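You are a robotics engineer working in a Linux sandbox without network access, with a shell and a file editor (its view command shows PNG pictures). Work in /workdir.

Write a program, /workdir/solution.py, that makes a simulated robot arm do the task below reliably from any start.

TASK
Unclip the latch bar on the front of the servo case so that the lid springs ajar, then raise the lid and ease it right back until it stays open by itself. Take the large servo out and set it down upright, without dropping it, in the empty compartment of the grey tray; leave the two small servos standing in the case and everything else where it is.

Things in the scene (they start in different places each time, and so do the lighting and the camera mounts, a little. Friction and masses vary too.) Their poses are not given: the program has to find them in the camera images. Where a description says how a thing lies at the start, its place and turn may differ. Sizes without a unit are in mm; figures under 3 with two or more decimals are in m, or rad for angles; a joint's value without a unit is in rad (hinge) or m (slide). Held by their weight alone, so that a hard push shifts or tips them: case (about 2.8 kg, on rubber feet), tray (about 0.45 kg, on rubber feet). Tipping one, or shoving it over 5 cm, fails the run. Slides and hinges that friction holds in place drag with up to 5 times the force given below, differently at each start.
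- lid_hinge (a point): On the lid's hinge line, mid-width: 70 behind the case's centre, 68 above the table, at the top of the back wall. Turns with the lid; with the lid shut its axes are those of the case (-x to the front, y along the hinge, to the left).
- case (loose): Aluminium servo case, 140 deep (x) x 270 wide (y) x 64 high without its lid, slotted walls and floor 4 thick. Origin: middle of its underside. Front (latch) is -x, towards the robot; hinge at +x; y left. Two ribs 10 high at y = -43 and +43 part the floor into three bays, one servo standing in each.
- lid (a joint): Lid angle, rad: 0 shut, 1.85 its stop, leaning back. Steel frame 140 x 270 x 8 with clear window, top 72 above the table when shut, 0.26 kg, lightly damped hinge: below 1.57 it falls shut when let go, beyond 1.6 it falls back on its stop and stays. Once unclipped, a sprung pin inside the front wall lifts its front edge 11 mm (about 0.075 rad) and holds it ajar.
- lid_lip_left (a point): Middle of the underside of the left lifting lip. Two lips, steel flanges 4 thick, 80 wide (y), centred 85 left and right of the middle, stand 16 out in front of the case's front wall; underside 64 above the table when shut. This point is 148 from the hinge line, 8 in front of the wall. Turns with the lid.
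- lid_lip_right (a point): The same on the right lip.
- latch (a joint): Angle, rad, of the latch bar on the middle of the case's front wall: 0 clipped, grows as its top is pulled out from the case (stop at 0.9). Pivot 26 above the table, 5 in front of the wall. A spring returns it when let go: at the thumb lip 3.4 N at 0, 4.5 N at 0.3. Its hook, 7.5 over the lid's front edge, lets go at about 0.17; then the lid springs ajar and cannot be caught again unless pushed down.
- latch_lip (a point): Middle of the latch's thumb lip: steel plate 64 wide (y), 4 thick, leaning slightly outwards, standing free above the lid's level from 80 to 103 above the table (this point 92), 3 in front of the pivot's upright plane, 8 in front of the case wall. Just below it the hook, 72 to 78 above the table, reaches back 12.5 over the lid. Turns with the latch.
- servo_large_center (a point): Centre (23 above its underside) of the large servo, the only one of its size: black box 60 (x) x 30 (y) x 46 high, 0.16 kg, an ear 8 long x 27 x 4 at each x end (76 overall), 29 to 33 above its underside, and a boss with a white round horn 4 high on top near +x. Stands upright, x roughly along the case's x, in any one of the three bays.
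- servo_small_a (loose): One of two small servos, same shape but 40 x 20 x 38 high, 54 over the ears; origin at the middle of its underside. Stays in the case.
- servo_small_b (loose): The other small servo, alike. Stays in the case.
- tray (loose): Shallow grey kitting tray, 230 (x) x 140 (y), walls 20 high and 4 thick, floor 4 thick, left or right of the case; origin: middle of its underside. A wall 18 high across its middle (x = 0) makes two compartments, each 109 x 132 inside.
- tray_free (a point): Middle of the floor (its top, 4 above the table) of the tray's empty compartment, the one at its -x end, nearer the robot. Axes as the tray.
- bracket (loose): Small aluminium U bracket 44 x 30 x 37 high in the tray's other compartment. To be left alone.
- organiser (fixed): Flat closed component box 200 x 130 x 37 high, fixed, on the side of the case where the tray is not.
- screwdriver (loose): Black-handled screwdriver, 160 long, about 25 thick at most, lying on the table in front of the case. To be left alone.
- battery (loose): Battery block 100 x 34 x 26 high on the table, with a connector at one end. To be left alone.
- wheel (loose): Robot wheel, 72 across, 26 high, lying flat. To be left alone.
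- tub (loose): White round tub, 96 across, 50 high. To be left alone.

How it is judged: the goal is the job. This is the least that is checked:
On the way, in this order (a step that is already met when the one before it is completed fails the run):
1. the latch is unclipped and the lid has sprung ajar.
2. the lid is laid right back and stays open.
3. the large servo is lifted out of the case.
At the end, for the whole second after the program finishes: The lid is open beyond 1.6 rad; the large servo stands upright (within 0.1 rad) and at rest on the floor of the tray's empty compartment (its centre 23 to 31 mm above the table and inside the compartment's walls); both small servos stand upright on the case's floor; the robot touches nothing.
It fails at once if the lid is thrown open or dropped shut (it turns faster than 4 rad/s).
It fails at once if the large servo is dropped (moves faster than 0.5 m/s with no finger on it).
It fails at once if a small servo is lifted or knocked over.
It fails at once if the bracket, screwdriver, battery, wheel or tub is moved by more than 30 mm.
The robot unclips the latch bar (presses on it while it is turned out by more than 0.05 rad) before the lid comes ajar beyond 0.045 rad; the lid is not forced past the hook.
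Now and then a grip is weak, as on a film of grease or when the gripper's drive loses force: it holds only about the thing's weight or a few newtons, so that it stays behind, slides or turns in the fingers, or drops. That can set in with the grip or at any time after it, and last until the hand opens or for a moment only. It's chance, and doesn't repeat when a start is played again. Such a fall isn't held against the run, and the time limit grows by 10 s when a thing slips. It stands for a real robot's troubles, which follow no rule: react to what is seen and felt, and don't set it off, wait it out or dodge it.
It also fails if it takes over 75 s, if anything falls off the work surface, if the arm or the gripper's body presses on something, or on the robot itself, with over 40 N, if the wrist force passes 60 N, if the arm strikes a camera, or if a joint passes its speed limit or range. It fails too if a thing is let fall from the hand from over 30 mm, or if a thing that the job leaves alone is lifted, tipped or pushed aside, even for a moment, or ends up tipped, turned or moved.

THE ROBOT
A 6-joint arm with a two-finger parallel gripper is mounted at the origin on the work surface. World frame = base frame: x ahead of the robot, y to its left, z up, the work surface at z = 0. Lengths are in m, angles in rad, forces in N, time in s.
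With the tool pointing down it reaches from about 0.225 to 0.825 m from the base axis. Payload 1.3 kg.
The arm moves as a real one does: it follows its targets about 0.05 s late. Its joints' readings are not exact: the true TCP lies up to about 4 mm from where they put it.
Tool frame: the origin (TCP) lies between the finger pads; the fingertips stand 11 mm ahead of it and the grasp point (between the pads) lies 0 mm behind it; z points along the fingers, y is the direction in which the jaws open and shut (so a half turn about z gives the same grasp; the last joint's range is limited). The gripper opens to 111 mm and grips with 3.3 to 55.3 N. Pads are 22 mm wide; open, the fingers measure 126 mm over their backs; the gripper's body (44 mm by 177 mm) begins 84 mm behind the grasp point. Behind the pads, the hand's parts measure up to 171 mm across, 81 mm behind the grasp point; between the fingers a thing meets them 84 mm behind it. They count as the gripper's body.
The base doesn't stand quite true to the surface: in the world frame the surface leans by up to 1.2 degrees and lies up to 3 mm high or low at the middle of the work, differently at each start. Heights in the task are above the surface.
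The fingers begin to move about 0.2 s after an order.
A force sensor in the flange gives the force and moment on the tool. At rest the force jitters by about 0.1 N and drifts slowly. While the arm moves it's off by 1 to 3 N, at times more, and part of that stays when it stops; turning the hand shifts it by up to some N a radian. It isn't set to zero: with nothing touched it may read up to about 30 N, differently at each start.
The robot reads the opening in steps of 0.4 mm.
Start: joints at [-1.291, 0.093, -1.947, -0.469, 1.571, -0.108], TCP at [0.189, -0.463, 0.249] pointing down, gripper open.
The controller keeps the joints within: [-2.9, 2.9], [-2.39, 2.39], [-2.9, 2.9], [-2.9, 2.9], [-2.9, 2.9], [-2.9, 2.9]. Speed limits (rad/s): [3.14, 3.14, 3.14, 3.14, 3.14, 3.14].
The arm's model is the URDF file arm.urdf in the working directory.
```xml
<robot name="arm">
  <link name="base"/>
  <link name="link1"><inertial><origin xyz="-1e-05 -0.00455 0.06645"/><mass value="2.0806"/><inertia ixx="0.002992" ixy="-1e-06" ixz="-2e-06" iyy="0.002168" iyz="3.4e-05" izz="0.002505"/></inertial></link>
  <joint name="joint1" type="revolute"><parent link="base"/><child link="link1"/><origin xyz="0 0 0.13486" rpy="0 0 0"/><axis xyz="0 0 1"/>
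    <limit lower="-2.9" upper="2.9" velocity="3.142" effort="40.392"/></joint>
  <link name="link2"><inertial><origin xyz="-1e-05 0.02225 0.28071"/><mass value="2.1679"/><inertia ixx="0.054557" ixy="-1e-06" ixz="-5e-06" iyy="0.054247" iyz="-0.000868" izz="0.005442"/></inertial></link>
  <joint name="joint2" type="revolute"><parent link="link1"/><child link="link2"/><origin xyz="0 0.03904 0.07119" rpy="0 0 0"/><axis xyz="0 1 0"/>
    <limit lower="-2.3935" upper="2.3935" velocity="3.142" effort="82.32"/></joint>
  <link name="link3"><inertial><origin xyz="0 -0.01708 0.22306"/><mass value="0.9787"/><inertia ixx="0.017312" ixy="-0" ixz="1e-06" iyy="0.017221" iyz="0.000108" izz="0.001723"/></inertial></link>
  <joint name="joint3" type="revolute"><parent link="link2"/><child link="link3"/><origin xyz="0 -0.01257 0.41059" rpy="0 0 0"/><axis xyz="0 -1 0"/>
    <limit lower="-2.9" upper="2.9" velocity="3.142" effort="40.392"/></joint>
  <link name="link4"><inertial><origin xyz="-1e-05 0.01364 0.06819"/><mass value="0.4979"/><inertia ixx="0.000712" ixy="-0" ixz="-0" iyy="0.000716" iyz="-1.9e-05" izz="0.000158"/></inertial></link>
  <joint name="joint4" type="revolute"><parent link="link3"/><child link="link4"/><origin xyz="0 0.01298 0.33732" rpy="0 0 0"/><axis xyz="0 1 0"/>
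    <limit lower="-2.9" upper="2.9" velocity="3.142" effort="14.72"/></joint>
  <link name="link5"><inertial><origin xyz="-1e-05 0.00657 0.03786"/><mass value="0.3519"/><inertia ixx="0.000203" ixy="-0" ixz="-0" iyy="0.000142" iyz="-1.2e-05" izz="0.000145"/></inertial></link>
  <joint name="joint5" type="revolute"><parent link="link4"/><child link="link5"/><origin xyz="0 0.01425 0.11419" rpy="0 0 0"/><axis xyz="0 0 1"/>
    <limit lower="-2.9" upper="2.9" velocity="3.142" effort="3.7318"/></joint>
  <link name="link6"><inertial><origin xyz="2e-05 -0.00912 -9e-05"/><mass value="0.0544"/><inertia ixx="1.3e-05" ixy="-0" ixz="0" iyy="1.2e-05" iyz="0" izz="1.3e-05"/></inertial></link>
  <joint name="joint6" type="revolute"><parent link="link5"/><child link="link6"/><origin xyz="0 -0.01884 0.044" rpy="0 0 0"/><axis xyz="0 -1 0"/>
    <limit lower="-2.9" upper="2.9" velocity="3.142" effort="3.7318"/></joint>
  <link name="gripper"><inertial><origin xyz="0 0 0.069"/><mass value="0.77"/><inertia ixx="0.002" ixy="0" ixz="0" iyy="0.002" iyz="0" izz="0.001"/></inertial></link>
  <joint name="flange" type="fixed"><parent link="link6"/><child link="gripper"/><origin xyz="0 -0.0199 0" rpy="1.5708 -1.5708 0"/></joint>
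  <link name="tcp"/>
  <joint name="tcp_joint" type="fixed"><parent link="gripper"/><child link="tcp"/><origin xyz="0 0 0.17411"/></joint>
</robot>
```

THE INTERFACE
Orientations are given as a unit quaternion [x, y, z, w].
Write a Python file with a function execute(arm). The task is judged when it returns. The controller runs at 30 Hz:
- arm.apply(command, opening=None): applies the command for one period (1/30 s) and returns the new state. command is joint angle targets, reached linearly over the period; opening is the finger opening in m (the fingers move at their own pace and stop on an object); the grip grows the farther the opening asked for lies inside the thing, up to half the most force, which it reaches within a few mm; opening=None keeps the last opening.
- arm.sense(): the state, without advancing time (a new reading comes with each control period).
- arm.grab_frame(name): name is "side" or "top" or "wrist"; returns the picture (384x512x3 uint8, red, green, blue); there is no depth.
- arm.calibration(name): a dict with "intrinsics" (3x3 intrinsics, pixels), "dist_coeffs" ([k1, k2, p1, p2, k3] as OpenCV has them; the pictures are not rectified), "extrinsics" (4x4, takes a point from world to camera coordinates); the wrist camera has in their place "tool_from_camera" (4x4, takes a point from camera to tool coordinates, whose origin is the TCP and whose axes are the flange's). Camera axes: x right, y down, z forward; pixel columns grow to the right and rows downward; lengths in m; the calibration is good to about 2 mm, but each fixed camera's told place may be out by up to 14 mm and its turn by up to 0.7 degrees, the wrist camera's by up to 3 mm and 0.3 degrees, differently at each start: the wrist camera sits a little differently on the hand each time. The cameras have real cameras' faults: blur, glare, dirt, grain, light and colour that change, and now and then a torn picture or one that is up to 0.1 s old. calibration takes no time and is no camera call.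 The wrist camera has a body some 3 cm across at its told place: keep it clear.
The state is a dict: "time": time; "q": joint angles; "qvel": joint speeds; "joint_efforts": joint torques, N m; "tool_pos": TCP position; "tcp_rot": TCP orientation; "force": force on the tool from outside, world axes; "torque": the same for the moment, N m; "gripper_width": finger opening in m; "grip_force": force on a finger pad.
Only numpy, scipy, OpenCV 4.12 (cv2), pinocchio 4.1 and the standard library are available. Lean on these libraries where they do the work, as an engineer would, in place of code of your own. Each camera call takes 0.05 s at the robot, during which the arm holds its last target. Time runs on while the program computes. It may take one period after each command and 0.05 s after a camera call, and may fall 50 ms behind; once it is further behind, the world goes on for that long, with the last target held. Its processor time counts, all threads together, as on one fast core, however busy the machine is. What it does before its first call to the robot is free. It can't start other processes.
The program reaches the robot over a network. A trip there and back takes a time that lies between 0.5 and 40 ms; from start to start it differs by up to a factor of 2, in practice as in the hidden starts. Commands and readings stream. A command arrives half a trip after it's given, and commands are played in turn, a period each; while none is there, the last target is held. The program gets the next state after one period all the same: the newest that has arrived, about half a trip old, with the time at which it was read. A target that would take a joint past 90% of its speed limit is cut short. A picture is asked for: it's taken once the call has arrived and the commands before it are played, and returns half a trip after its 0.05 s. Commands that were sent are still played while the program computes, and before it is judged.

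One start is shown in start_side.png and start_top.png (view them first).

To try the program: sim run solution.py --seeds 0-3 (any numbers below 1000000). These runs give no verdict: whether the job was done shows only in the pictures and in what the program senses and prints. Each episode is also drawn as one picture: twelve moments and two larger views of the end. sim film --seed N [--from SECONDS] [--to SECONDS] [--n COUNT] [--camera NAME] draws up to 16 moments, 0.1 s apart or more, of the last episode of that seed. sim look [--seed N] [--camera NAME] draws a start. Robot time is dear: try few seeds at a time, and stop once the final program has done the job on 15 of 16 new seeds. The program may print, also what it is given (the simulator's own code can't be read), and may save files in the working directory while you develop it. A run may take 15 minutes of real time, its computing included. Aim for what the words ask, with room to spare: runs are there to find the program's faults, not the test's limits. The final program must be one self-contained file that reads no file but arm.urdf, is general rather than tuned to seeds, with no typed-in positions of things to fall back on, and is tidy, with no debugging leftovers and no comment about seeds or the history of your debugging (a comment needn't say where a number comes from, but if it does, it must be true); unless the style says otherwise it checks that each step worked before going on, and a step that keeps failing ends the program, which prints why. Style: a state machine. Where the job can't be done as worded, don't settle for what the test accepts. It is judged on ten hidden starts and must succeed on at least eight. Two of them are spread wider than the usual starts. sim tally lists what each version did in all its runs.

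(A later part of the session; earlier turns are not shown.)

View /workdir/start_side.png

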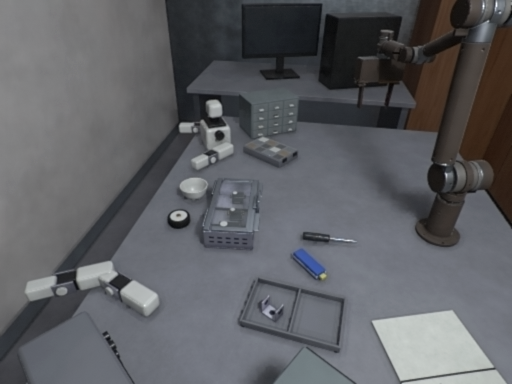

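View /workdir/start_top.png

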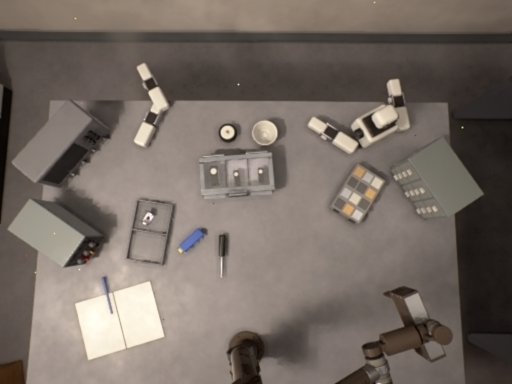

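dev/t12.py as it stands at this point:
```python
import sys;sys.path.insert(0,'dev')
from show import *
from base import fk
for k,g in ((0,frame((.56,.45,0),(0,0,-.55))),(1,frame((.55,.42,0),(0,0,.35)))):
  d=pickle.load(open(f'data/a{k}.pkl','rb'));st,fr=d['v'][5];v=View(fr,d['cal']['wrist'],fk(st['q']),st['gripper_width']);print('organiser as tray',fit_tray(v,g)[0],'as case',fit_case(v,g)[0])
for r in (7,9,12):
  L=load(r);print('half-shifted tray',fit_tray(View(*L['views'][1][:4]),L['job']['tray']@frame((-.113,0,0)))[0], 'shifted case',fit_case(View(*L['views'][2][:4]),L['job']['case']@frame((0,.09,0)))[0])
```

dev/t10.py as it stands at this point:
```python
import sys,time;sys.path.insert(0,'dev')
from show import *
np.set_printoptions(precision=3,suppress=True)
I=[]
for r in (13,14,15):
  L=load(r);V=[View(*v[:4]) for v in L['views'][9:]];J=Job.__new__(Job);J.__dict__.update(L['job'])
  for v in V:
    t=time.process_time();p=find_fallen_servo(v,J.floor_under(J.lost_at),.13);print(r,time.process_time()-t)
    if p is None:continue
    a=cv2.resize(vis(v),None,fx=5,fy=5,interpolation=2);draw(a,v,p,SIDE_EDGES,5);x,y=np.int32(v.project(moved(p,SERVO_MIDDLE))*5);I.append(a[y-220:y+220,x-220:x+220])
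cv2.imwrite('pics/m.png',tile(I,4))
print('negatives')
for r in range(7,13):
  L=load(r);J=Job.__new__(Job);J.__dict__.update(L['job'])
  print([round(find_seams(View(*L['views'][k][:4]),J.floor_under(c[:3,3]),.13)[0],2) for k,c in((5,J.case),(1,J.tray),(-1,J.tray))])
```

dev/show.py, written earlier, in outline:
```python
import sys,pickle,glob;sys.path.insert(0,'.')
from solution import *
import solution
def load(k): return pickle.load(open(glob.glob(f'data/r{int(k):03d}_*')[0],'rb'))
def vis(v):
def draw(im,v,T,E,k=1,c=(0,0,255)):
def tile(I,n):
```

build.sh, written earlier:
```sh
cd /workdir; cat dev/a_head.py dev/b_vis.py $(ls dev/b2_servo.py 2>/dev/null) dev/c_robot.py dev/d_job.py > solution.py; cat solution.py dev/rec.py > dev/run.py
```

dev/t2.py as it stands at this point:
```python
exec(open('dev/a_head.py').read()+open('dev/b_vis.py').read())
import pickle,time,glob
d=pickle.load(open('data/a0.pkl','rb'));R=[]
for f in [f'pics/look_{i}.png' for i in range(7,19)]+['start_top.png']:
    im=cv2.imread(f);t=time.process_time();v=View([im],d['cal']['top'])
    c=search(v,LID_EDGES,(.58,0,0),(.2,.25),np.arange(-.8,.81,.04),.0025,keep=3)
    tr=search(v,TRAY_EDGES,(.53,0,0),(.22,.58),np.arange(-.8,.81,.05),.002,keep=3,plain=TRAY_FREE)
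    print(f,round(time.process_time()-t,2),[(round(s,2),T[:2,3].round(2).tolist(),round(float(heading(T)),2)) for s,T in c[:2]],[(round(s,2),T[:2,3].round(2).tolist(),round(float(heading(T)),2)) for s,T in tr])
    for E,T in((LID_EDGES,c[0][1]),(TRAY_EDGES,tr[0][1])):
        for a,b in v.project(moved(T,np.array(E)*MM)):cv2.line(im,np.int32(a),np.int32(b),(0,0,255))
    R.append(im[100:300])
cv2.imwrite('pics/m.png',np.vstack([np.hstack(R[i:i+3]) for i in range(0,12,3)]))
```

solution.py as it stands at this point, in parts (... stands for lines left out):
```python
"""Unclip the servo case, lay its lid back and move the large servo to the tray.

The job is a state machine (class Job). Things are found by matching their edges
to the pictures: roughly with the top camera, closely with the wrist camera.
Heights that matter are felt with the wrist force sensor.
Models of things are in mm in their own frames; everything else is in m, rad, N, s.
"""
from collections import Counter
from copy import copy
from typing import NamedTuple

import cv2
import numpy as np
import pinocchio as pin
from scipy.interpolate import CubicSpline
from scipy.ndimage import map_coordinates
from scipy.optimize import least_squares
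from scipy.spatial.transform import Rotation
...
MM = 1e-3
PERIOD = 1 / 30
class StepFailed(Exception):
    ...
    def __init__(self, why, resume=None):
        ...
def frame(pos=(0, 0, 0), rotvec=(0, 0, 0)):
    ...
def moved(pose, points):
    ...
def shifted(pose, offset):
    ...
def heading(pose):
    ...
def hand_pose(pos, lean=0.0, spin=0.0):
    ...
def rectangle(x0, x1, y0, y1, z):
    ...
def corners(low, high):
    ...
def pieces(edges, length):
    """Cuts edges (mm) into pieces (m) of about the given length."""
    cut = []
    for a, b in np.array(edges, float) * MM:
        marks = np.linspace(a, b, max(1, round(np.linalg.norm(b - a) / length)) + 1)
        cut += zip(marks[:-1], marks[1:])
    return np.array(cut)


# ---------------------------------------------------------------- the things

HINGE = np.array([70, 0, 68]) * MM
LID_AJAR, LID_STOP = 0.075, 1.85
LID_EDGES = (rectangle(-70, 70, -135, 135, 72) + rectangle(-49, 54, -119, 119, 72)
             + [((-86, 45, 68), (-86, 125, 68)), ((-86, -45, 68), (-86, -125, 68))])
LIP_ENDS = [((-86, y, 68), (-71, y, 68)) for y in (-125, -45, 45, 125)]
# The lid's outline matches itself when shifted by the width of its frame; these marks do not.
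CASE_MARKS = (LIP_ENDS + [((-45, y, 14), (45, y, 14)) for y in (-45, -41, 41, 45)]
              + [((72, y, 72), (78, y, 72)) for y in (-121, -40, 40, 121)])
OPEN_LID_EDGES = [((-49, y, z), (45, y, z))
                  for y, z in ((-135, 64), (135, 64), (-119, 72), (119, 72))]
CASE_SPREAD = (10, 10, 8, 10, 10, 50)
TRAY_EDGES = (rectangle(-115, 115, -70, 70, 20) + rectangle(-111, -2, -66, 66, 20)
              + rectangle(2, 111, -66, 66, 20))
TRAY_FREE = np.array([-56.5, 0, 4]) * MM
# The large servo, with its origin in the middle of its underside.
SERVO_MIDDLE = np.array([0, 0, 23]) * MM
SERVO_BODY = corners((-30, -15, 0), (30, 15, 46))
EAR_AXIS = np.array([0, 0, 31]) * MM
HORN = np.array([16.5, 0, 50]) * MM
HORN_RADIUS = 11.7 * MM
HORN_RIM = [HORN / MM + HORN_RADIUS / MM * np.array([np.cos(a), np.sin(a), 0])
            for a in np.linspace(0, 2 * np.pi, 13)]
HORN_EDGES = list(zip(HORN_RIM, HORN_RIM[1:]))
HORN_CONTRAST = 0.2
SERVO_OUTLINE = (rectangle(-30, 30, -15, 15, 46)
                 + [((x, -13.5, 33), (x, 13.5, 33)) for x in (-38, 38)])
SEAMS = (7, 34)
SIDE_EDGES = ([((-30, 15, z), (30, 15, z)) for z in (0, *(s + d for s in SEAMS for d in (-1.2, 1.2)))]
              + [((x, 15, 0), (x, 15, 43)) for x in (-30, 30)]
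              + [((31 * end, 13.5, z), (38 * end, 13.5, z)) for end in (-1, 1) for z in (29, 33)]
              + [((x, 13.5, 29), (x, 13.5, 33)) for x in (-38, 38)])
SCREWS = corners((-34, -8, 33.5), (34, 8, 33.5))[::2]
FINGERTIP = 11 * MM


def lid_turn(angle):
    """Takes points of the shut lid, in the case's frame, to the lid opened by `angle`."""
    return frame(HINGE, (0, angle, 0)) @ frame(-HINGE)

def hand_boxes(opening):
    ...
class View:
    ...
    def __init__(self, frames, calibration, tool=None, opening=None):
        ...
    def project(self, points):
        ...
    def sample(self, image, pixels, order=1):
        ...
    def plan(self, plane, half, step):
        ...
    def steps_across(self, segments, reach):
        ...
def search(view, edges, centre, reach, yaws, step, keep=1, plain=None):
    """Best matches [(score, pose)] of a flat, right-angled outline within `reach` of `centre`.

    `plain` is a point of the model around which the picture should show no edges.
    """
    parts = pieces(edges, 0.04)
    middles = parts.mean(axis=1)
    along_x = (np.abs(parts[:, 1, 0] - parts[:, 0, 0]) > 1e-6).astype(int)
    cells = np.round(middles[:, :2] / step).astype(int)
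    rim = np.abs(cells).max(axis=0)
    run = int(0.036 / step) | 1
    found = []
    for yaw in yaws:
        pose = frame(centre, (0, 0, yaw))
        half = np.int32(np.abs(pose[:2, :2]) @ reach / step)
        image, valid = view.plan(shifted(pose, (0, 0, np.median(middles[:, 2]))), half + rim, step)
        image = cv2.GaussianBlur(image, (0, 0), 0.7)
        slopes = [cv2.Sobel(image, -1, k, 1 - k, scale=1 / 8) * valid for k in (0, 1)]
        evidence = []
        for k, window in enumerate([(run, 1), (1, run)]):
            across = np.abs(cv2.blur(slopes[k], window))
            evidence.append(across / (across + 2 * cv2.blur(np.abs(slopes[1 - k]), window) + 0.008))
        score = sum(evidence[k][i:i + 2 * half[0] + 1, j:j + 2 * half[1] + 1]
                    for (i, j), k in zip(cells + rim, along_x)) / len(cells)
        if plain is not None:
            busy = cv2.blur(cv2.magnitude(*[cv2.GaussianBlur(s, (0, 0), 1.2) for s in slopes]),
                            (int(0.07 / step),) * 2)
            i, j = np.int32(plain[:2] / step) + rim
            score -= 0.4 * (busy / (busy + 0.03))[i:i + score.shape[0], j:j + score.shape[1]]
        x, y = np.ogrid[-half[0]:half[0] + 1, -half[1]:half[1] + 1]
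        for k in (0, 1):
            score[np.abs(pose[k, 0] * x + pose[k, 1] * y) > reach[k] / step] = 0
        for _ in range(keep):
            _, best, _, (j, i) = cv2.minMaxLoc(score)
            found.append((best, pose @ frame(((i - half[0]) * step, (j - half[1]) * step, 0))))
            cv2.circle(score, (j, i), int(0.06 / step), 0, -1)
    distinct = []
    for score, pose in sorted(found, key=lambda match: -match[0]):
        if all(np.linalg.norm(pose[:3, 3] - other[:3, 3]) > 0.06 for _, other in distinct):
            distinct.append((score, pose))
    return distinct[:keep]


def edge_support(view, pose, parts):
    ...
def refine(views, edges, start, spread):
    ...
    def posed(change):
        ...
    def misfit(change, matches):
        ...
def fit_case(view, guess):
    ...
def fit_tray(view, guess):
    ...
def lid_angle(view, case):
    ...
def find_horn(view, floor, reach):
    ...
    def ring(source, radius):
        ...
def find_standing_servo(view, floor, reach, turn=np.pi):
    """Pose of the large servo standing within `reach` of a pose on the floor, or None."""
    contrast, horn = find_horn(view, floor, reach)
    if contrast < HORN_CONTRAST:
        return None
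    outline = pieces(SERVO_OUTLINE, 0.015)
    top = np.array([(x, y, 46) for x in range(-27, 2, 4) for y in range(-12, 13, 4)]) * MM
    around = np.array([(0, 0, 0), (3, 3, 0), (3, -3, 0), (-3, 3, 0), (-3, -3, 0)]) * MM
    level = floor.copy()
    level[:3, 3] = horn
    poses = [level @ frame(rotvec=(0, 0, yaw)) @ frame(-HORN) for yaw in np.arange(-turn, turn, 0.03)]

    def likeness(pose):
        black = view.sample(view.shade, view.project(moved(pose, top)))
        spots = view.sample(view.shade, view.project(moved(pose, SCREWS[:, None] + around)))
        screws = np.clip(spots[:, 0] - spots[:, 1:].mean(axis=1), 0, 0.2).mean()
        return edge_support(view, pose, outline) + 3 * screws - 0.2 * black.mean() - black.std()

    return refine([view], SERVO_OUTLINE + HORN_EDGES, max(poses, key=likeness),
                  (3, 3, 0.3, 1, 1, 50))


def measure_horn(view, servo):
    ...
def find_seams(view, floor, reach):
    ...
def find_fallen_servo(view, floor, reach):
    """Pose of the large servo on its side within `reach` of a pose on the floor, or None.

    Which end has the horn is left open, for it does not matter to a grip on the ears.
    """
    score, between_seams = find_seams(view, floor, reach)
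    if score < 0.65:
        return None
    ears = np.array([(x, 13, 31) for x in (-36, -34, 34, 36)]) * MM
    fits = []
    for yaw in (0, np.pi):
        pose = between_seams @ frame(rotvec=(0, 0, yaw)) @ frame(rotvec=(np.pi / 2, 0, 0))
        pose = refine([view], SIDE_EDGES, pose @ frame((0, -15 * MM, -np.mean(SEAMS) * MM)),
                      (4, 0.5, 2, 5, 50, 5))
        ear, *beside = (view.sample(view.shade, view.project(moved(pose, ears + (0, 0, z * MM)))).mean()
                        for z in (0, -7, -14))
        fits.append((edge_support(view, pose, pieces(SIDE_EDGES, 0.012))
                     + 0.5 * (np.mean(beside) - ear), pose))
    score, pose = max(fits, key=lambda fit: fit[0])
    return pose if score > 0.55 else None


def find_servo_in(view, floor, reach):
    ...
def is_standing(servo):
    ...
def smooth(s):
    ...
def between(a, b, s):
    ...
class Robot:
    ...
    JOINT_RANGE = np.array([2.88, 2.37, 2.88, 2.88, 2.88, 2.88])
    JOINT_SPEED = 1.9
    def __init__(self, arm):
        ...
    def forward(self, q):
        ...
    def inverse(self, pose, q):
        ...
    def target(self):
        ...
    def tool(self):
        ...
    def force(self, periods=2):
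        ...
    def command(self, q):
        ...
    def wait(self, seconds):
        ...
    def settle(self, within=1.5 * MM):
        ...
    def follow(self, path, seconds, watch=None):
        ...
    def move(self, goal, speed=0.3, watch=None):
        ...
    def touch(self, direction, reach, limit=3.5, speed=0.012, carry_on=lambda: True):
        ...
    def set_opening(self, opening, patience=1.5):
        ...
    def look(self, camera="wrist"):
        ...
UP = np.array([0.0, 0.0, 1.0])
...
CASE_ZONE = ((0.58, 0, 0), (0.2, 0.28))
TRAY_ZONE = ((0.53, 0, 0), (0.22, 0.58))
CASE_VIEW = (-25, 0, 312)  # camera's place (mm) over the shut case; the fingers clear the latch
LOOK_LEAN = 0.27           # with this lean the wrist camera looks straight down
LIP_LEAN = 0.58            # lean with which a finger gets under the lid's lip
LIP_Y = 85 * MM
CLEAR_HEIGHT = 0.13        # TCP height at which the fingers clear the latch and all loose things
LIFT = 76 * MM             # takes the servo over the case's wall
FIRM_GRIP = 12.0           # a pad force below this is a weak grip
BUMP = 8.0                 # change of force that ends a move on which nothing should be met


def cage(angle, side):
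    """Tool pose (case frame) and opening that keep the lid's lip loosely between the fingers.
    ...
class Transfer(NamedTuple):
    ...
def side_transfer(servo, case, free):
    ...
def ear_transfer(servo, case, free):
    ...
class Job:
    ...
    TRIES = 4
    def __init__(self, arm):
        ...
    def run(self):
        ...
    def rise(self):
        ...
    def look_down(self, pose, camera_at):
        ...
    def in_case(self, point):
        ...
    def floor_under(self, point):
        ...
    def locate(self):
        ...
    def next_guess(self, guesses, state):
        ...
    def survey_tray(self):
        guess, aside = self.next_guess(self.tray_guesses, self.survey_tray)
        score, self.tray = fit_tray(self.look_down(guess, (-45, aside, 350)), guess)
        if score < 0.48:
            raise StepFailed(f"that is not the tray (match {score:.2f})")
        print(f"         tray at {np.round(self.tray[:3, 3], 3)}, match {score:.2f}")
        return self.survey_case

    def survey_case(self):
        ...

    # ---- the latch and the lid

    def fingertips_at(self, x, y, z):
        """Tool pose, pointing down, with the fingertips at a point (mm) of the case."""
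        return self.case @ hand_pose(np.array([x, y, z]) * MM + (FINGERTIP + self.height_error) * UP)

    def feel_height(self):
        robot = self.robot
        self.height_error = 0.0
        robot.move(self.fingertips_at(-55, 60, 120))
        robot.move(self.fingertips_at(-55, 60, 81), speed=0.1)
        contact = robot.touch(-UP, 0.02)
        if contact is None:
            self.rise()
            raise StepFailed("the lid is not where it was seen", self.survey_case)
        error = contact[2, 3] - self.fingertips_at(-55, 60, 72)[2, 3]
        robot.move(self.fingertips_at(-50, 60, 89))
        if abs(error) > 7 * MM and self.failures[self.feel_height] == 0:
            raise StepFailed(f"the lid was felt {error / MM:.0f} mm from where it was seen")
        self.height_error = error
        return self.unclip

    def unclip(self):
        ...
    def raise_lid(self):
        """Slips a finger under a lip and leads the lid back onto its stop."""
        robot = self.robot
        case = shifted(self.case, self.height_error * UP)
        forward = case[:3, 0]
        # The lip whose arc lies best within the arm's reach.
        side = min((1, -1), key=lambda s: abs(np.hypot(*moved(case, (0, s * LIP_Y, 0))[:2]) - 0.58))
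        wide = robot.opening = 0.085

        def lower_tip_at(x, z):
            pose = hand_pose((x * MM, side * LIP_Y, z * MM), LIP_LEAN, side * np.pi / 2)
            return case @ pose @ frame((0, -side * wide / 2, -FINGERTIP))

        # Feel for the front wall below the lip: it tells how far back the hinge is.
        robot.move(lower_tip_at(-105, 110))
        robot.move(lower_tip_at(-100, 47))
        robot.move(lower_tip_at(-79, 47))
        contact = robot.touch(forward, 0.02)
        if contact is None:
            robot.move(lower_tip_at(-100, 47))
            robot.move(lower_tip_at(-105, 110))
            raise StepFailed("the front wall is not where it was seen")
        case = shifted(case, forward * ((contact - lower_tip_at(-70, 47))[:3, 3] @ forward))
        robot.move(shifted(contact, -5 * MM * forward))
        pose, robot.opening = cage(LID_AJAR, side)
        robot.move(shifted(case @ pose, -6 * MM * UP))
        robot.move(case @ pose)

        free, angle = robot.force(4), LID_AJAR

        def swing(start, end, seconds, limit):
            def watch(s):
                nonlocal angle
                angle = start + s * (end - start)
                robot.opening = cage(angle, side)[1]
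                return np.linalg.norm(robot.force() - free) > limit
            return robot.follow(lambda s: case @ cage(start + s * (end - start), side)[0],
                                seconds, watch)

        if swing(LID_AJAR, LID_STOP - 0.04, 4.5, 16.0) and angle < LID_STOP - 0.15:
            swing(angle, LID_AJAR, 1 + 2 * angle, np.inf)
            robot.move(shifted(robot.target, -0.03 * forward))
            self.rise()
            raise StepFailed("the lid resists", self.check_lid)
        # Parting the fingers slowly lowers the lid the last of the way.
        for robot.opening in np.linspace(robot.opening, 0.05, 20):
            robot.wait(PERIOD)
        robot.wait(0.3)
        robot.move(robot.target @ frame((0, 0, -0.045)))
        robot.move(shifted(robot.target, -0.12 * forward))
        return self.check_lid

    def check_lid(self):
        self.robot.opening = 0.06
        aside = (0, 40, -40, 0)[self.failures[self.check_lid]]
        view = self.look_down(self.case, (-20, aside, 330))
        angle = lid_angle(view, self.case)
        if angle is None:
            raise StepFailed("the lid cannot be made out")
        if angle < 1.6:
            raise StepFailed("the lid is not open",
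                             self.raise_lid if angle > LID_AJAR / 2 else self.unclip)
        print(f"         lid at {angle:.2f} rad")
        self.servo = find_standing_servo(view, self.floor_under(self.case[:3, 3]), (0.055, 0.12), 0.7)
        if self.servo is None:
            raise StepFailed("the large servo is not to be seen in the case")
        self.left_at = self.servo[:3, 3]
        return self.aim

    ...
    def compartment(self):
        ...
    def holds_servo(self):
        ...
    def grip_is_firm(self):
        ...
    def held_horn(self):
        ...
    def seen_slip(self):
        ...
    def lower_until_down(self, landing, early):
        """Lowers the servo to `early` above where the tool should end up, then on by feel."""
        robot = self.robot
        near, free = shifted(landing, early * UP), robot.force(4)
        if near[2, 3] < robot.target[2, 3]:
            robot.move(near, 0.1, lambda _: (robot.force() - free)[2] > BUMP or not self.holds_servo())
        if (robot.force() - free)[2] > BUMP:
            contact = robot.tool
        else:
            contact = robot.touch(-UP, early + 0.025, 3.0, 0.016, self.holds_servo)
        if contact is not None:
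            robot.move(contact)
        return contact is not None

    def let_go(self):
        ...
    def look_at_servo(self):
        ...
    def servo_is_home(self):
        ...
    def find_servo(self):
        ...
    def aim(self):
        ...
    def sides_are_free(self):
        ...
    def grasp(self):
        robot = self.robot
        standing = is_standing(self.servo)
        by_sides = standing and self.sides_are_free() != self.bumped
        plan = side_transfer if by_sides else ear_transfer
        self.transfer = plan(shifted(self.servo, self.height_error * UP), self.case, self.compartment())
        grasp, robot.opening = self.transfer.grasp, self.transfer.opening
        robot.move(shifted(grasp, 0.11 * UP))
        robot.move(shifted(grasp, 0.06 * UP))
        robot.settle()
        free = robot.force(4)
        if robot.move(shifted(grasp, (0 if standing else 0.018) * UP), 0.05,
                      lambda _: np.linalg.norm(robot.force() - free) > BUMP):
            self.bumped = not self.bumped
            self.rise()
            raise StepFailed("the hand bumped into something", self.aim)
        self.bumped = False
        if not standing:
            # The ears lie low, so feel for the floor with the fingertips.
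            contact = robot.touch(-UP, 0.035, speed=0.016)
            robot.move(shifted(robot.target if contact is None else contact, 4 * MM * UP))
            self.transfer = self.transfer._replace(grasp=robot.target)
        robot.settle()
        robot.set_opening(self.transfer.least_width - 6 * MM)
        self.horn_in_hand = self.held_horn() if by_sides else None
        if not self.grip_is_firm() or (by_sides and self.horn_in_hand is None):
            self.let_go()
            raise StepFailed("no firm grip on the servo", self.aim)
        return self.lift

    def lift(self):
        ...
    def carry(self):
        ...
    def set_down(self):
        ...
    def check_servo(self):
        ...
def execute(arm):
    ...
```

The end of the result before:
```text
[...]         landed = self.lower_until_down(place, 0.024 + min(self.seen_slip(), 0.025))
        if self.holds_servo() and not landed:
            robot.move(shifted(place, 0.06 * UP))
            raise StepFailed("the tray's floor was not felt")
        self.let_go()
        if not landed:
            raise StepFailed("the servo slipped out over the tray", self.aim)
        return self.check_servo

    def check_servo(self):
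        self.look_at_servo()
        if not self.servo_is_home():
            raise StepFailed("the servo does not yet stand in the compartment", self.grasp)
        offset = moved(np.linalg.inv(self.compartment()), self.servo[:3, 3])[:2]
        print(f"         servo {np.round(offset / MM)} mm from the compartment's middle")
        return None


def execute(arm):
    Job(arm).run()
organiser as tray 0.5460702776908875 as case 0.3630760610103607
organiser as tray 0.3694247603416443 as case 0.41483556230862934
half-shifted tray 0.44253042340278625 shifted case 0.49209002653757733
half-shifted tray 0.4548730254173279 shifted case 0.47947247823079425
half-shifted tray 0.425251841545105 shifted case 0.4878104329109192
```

```bash
cd /workdir; python - <<'E'
def sub(f,*pairs):
    s=open(f).read()
    for a,b in pairs:
        assert a in s,(f,a);s=s.replace(a,b)
    open(f,'w').write(s)
sub('dev/b_vis.py',("(busy / (busy + 0.03))[i:i + score.shape[0], j:j + score.shape[1]]","(busy / (busy + 12 * step))[i:i + score.shape[0], j:j + score.shape[1]]"))
sub('dev/a_head.py',('''SEAMS = (7, 34)
SIDE_EDGES = ([((-30, 15, z), (30, 15, z)) for z in (0, *(s + d for s in SEAMS for d in (-1.2, 1.2)))]
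''','''SEAMS = (7, 34)  # heights of the two light lines around its body
SIDE_LINES = [0] + [seam + half for seam in SEAMS for half in (-1.2, 1.2)]
SIDE_EDGES = ([((-30, 15, z), (30, 15, z)) for z in SIDE_LINES]
'''),("Models of things are in mm in their own frames; everything else is in m, rad, N, s.","Edge models and places marked (mm) are in mm; everything else is in m, rad, N and s."),
("CASE_SPREAD = (10, 10, 8, 10, 10, 50)\n","CASE_SPREAD = (10, 10, 8, 10, 10, 50)  # how far off a rough pose may be, mm and mrad\n\n"),("# The large servo, with","\n# The large servo, with"),("FINGERTIP = 11 * MM","\nFINGERTIP = 11 * MM  # ahead of the TCP"),("HORN_CONTRAST = 0.2","HORN_CONTRAST = 0.2  # least log contrast of the horn against the servo's top"))
sub('dev/b2_servo.py',('''    poses = [level @ frame(rotvec=(0, 0, yaw)) @ frame(-HORN) for yaw in np.arange(-turn, turn, 0.03)]''','''    poses = [level @ frame(rotvec=(0, 0, yaw)) @ frame(-HORN)
             for yaw in np.arange(-turn, turn, 0.03)]'''),
('''        ear, *beside = (view.sample(view.shade, view.project(moved(pose, ears + (0, 0, z * MM)))).mean()
                        for z in (0, -7, -14))''','''        rows = [view.project(moved(pose, ears + (0, 0, z * MM))) for z in (0, -7, -14)]
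        ear, *beside = view.sample(view.shade, np.array(rows)).mean(axis=1)'''))
sub('dev/d_job.py',("LIFT = 76 * MM             # takes the servo over the case's wall","LIFT = 88 * MM             # takes the servo over the case's wall, even if it has slid down"),
("        return self.case @ hand_pose(np.array([x, y, z]) * MM + (FINGERTIP + self.height_error) * UP)","        tips = np.array([x, y, z]) * MM\n        return self.case @ hand_pose(tips + (FINGERTIP + self.height_error) * UP)"),
("        self.servo = find_standing_servo(view, self.floor_under(self.case[:3, 3]), (0.055, 0.12), 0.7)","        floor = self.floor_under(self.case[:3, 3])\n        self.servo = find_standing_servo(view, floor, (0.055, 0.12), 0.7)"),
('''        if near[2, 3] < robot.target[2, 3]:
            robot.move(near, 0.1, lambda _: (robot.force() - free)[2] > BUMP or not self.holds_servo())
        if (robot.force() - free)[2] > BUMP:''','''
        def borne():
            return (robot.force() - free)[2] > BUMP

        if near[2, 3] < robot.target[2, 3]:
            robot.move(near, 0.1, lambda _: borne() or not self.holds_servo())
        if borne():'''),
("        self.transfer = plan(shifted(self.servo, self.height_error * UP), self.case, self.compartment())","        servo = shifted(self.servo, self.height_error * UP)\n        self.transfer = plan(servo, self.case, self.compartment())"),
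("by_sides = standing and self.sides_are_free() != self.bumped","by_sides = standing and (self.sides_are_free() != self.bumped)"),
('''        for robot.opening in np.linspace(robot.opening, 0.05, 20):
''','''        for opening in np.linspace(robot.opening, 0.05, 20):
            robot.opening = opening
'''),
('''    def feel_height(self):
''','''    def feel_height(self):
        """Touches the lid's frame; a surprising height is felt twice before it is believed."""
'''),
('''    def check_lid(self):
''','''    def check_lid(self):
        """Sees that the lid stays open by itself, and which bay holds the large servo."""
'''),("score < 0.48","score < 0.5"))
E
sh dev/build.sh; awk 'length>100{print FILENAME": "FNR": "length}' solution.py; python dev/t12.py; python dev/t2.py | cut -c1-20,95-; python dev/t10.py | head -14; python - <<'E'
import sys;sys.path.insert(0,'dev')
from show import *
for r in range(2,21):
  L=load(r);print(round(fit_tray(View(*L['views'][1][:4]),frame((*L['job']['tray'][:2,3],0),(0,0,heading(L['job']['tray']))))[0],2),end=' ')
E
```

```text
organiser as tray 0.4981347322463989 as case 0.3630760610103607
organiser as tray 0.29708755016326904 as case 0.41483556230862934
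half-shifted tray 0.43350350856781006 shifted case 0.49209002653757733
half-shifted tray 0.4420548379421234 shifted case 0.47947247823079425
half-shifted tray 0.4103638827800751 shifted case 0.4878104329109192
pics/look_7.png 2.43, -0.44], 0.1), (0.37, [0.57, 0.46], -0.55), (0.34, [0.43, -0.45], 0.1)]
pics/look_8.png 2.22.46], -0.05), (0.39, [0.35, -0.46], -0.05), (0.34, [0.56, 0.41], 0.35)]
pics/look_9.png 1.77-0.43], -0.3), (0.38, [0.53, 0.42], -0.55), (0.33, [0.62, 0.36], -0.6)]
pics/look_10.png 2.00.37], -0.25), (0.36, [0.4, -0.34], -0.25), (0.35, [0.56, 0.17], -0.2)]
pics/look_11.png 1.9, -0.38], -0.25), (0.36, [0.41, -0.36], -0.25), (0.36, [0.4, 0.28], 0.3)]
pics/look_12.png 1.8 0.41], -0.3), (0.45, [0.45, 0.44], -0.3), (0.35, [0.46, -0.33], -0.5)]
pics/look_13.png 2.14, 0.38], -0.1), (0.41, [0.42, 0.39], -0.1), (0.33, [0.55, -0.45], 0.05)]
pics/look_14.png 1.90.33], 0.15), (0.39, [0.37, 0.34], -0.55), (0.38, [0.46, 0.28], -0.55)]
pics/look_15.png 2.241], -0.1), (0.35, [0.42, -0.44], -0.2), (0.35, [0.55, 0.25], -0.1)]
pics/look_16.png 1.9 0.4], 0.25), (0.4, [0.43, 0.37], 0.25), (0.33, [0.53, 0.53], 0.25)]
pics/look_17.png 2.0 -0.27], 0.15), (0.34, [0.5, -0.31], 0.15), (0.33, [0.57, 0.43], 0.05)]
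pics/look_18.png 2.3, 0.38], -0.25), (0.33, [0.51, -0.48], -0.4), (0.31, [0.66, 0.56], -0.65)]
start_top.png 3.01 [35], -0.15), (0.4, [0.6, -0.42], -0.6), (0.36, [0.51, -0.36], -0.6)]
13 0.46766554399999993
13 0.7862079360000003
13 0.7719304600000001
13 0.9847398610000004
14 1.1671263460000016
14 1.3565818959999998
14 1.0362090039999998
14 1.3304044800000003
15 1.3648114300000014
15 1.105512512999999
15 1.3755877699999992
15 1.2959748159999975
negatives
[0.59, 0.44, 0.49]
0.64 0.72 0.68 0.73 0.74 0.73 0.72 0.75 0.72 0.53 0.68 0.73 0.72 0.71 0.75 0.72 0.66 0.72 0.74
```

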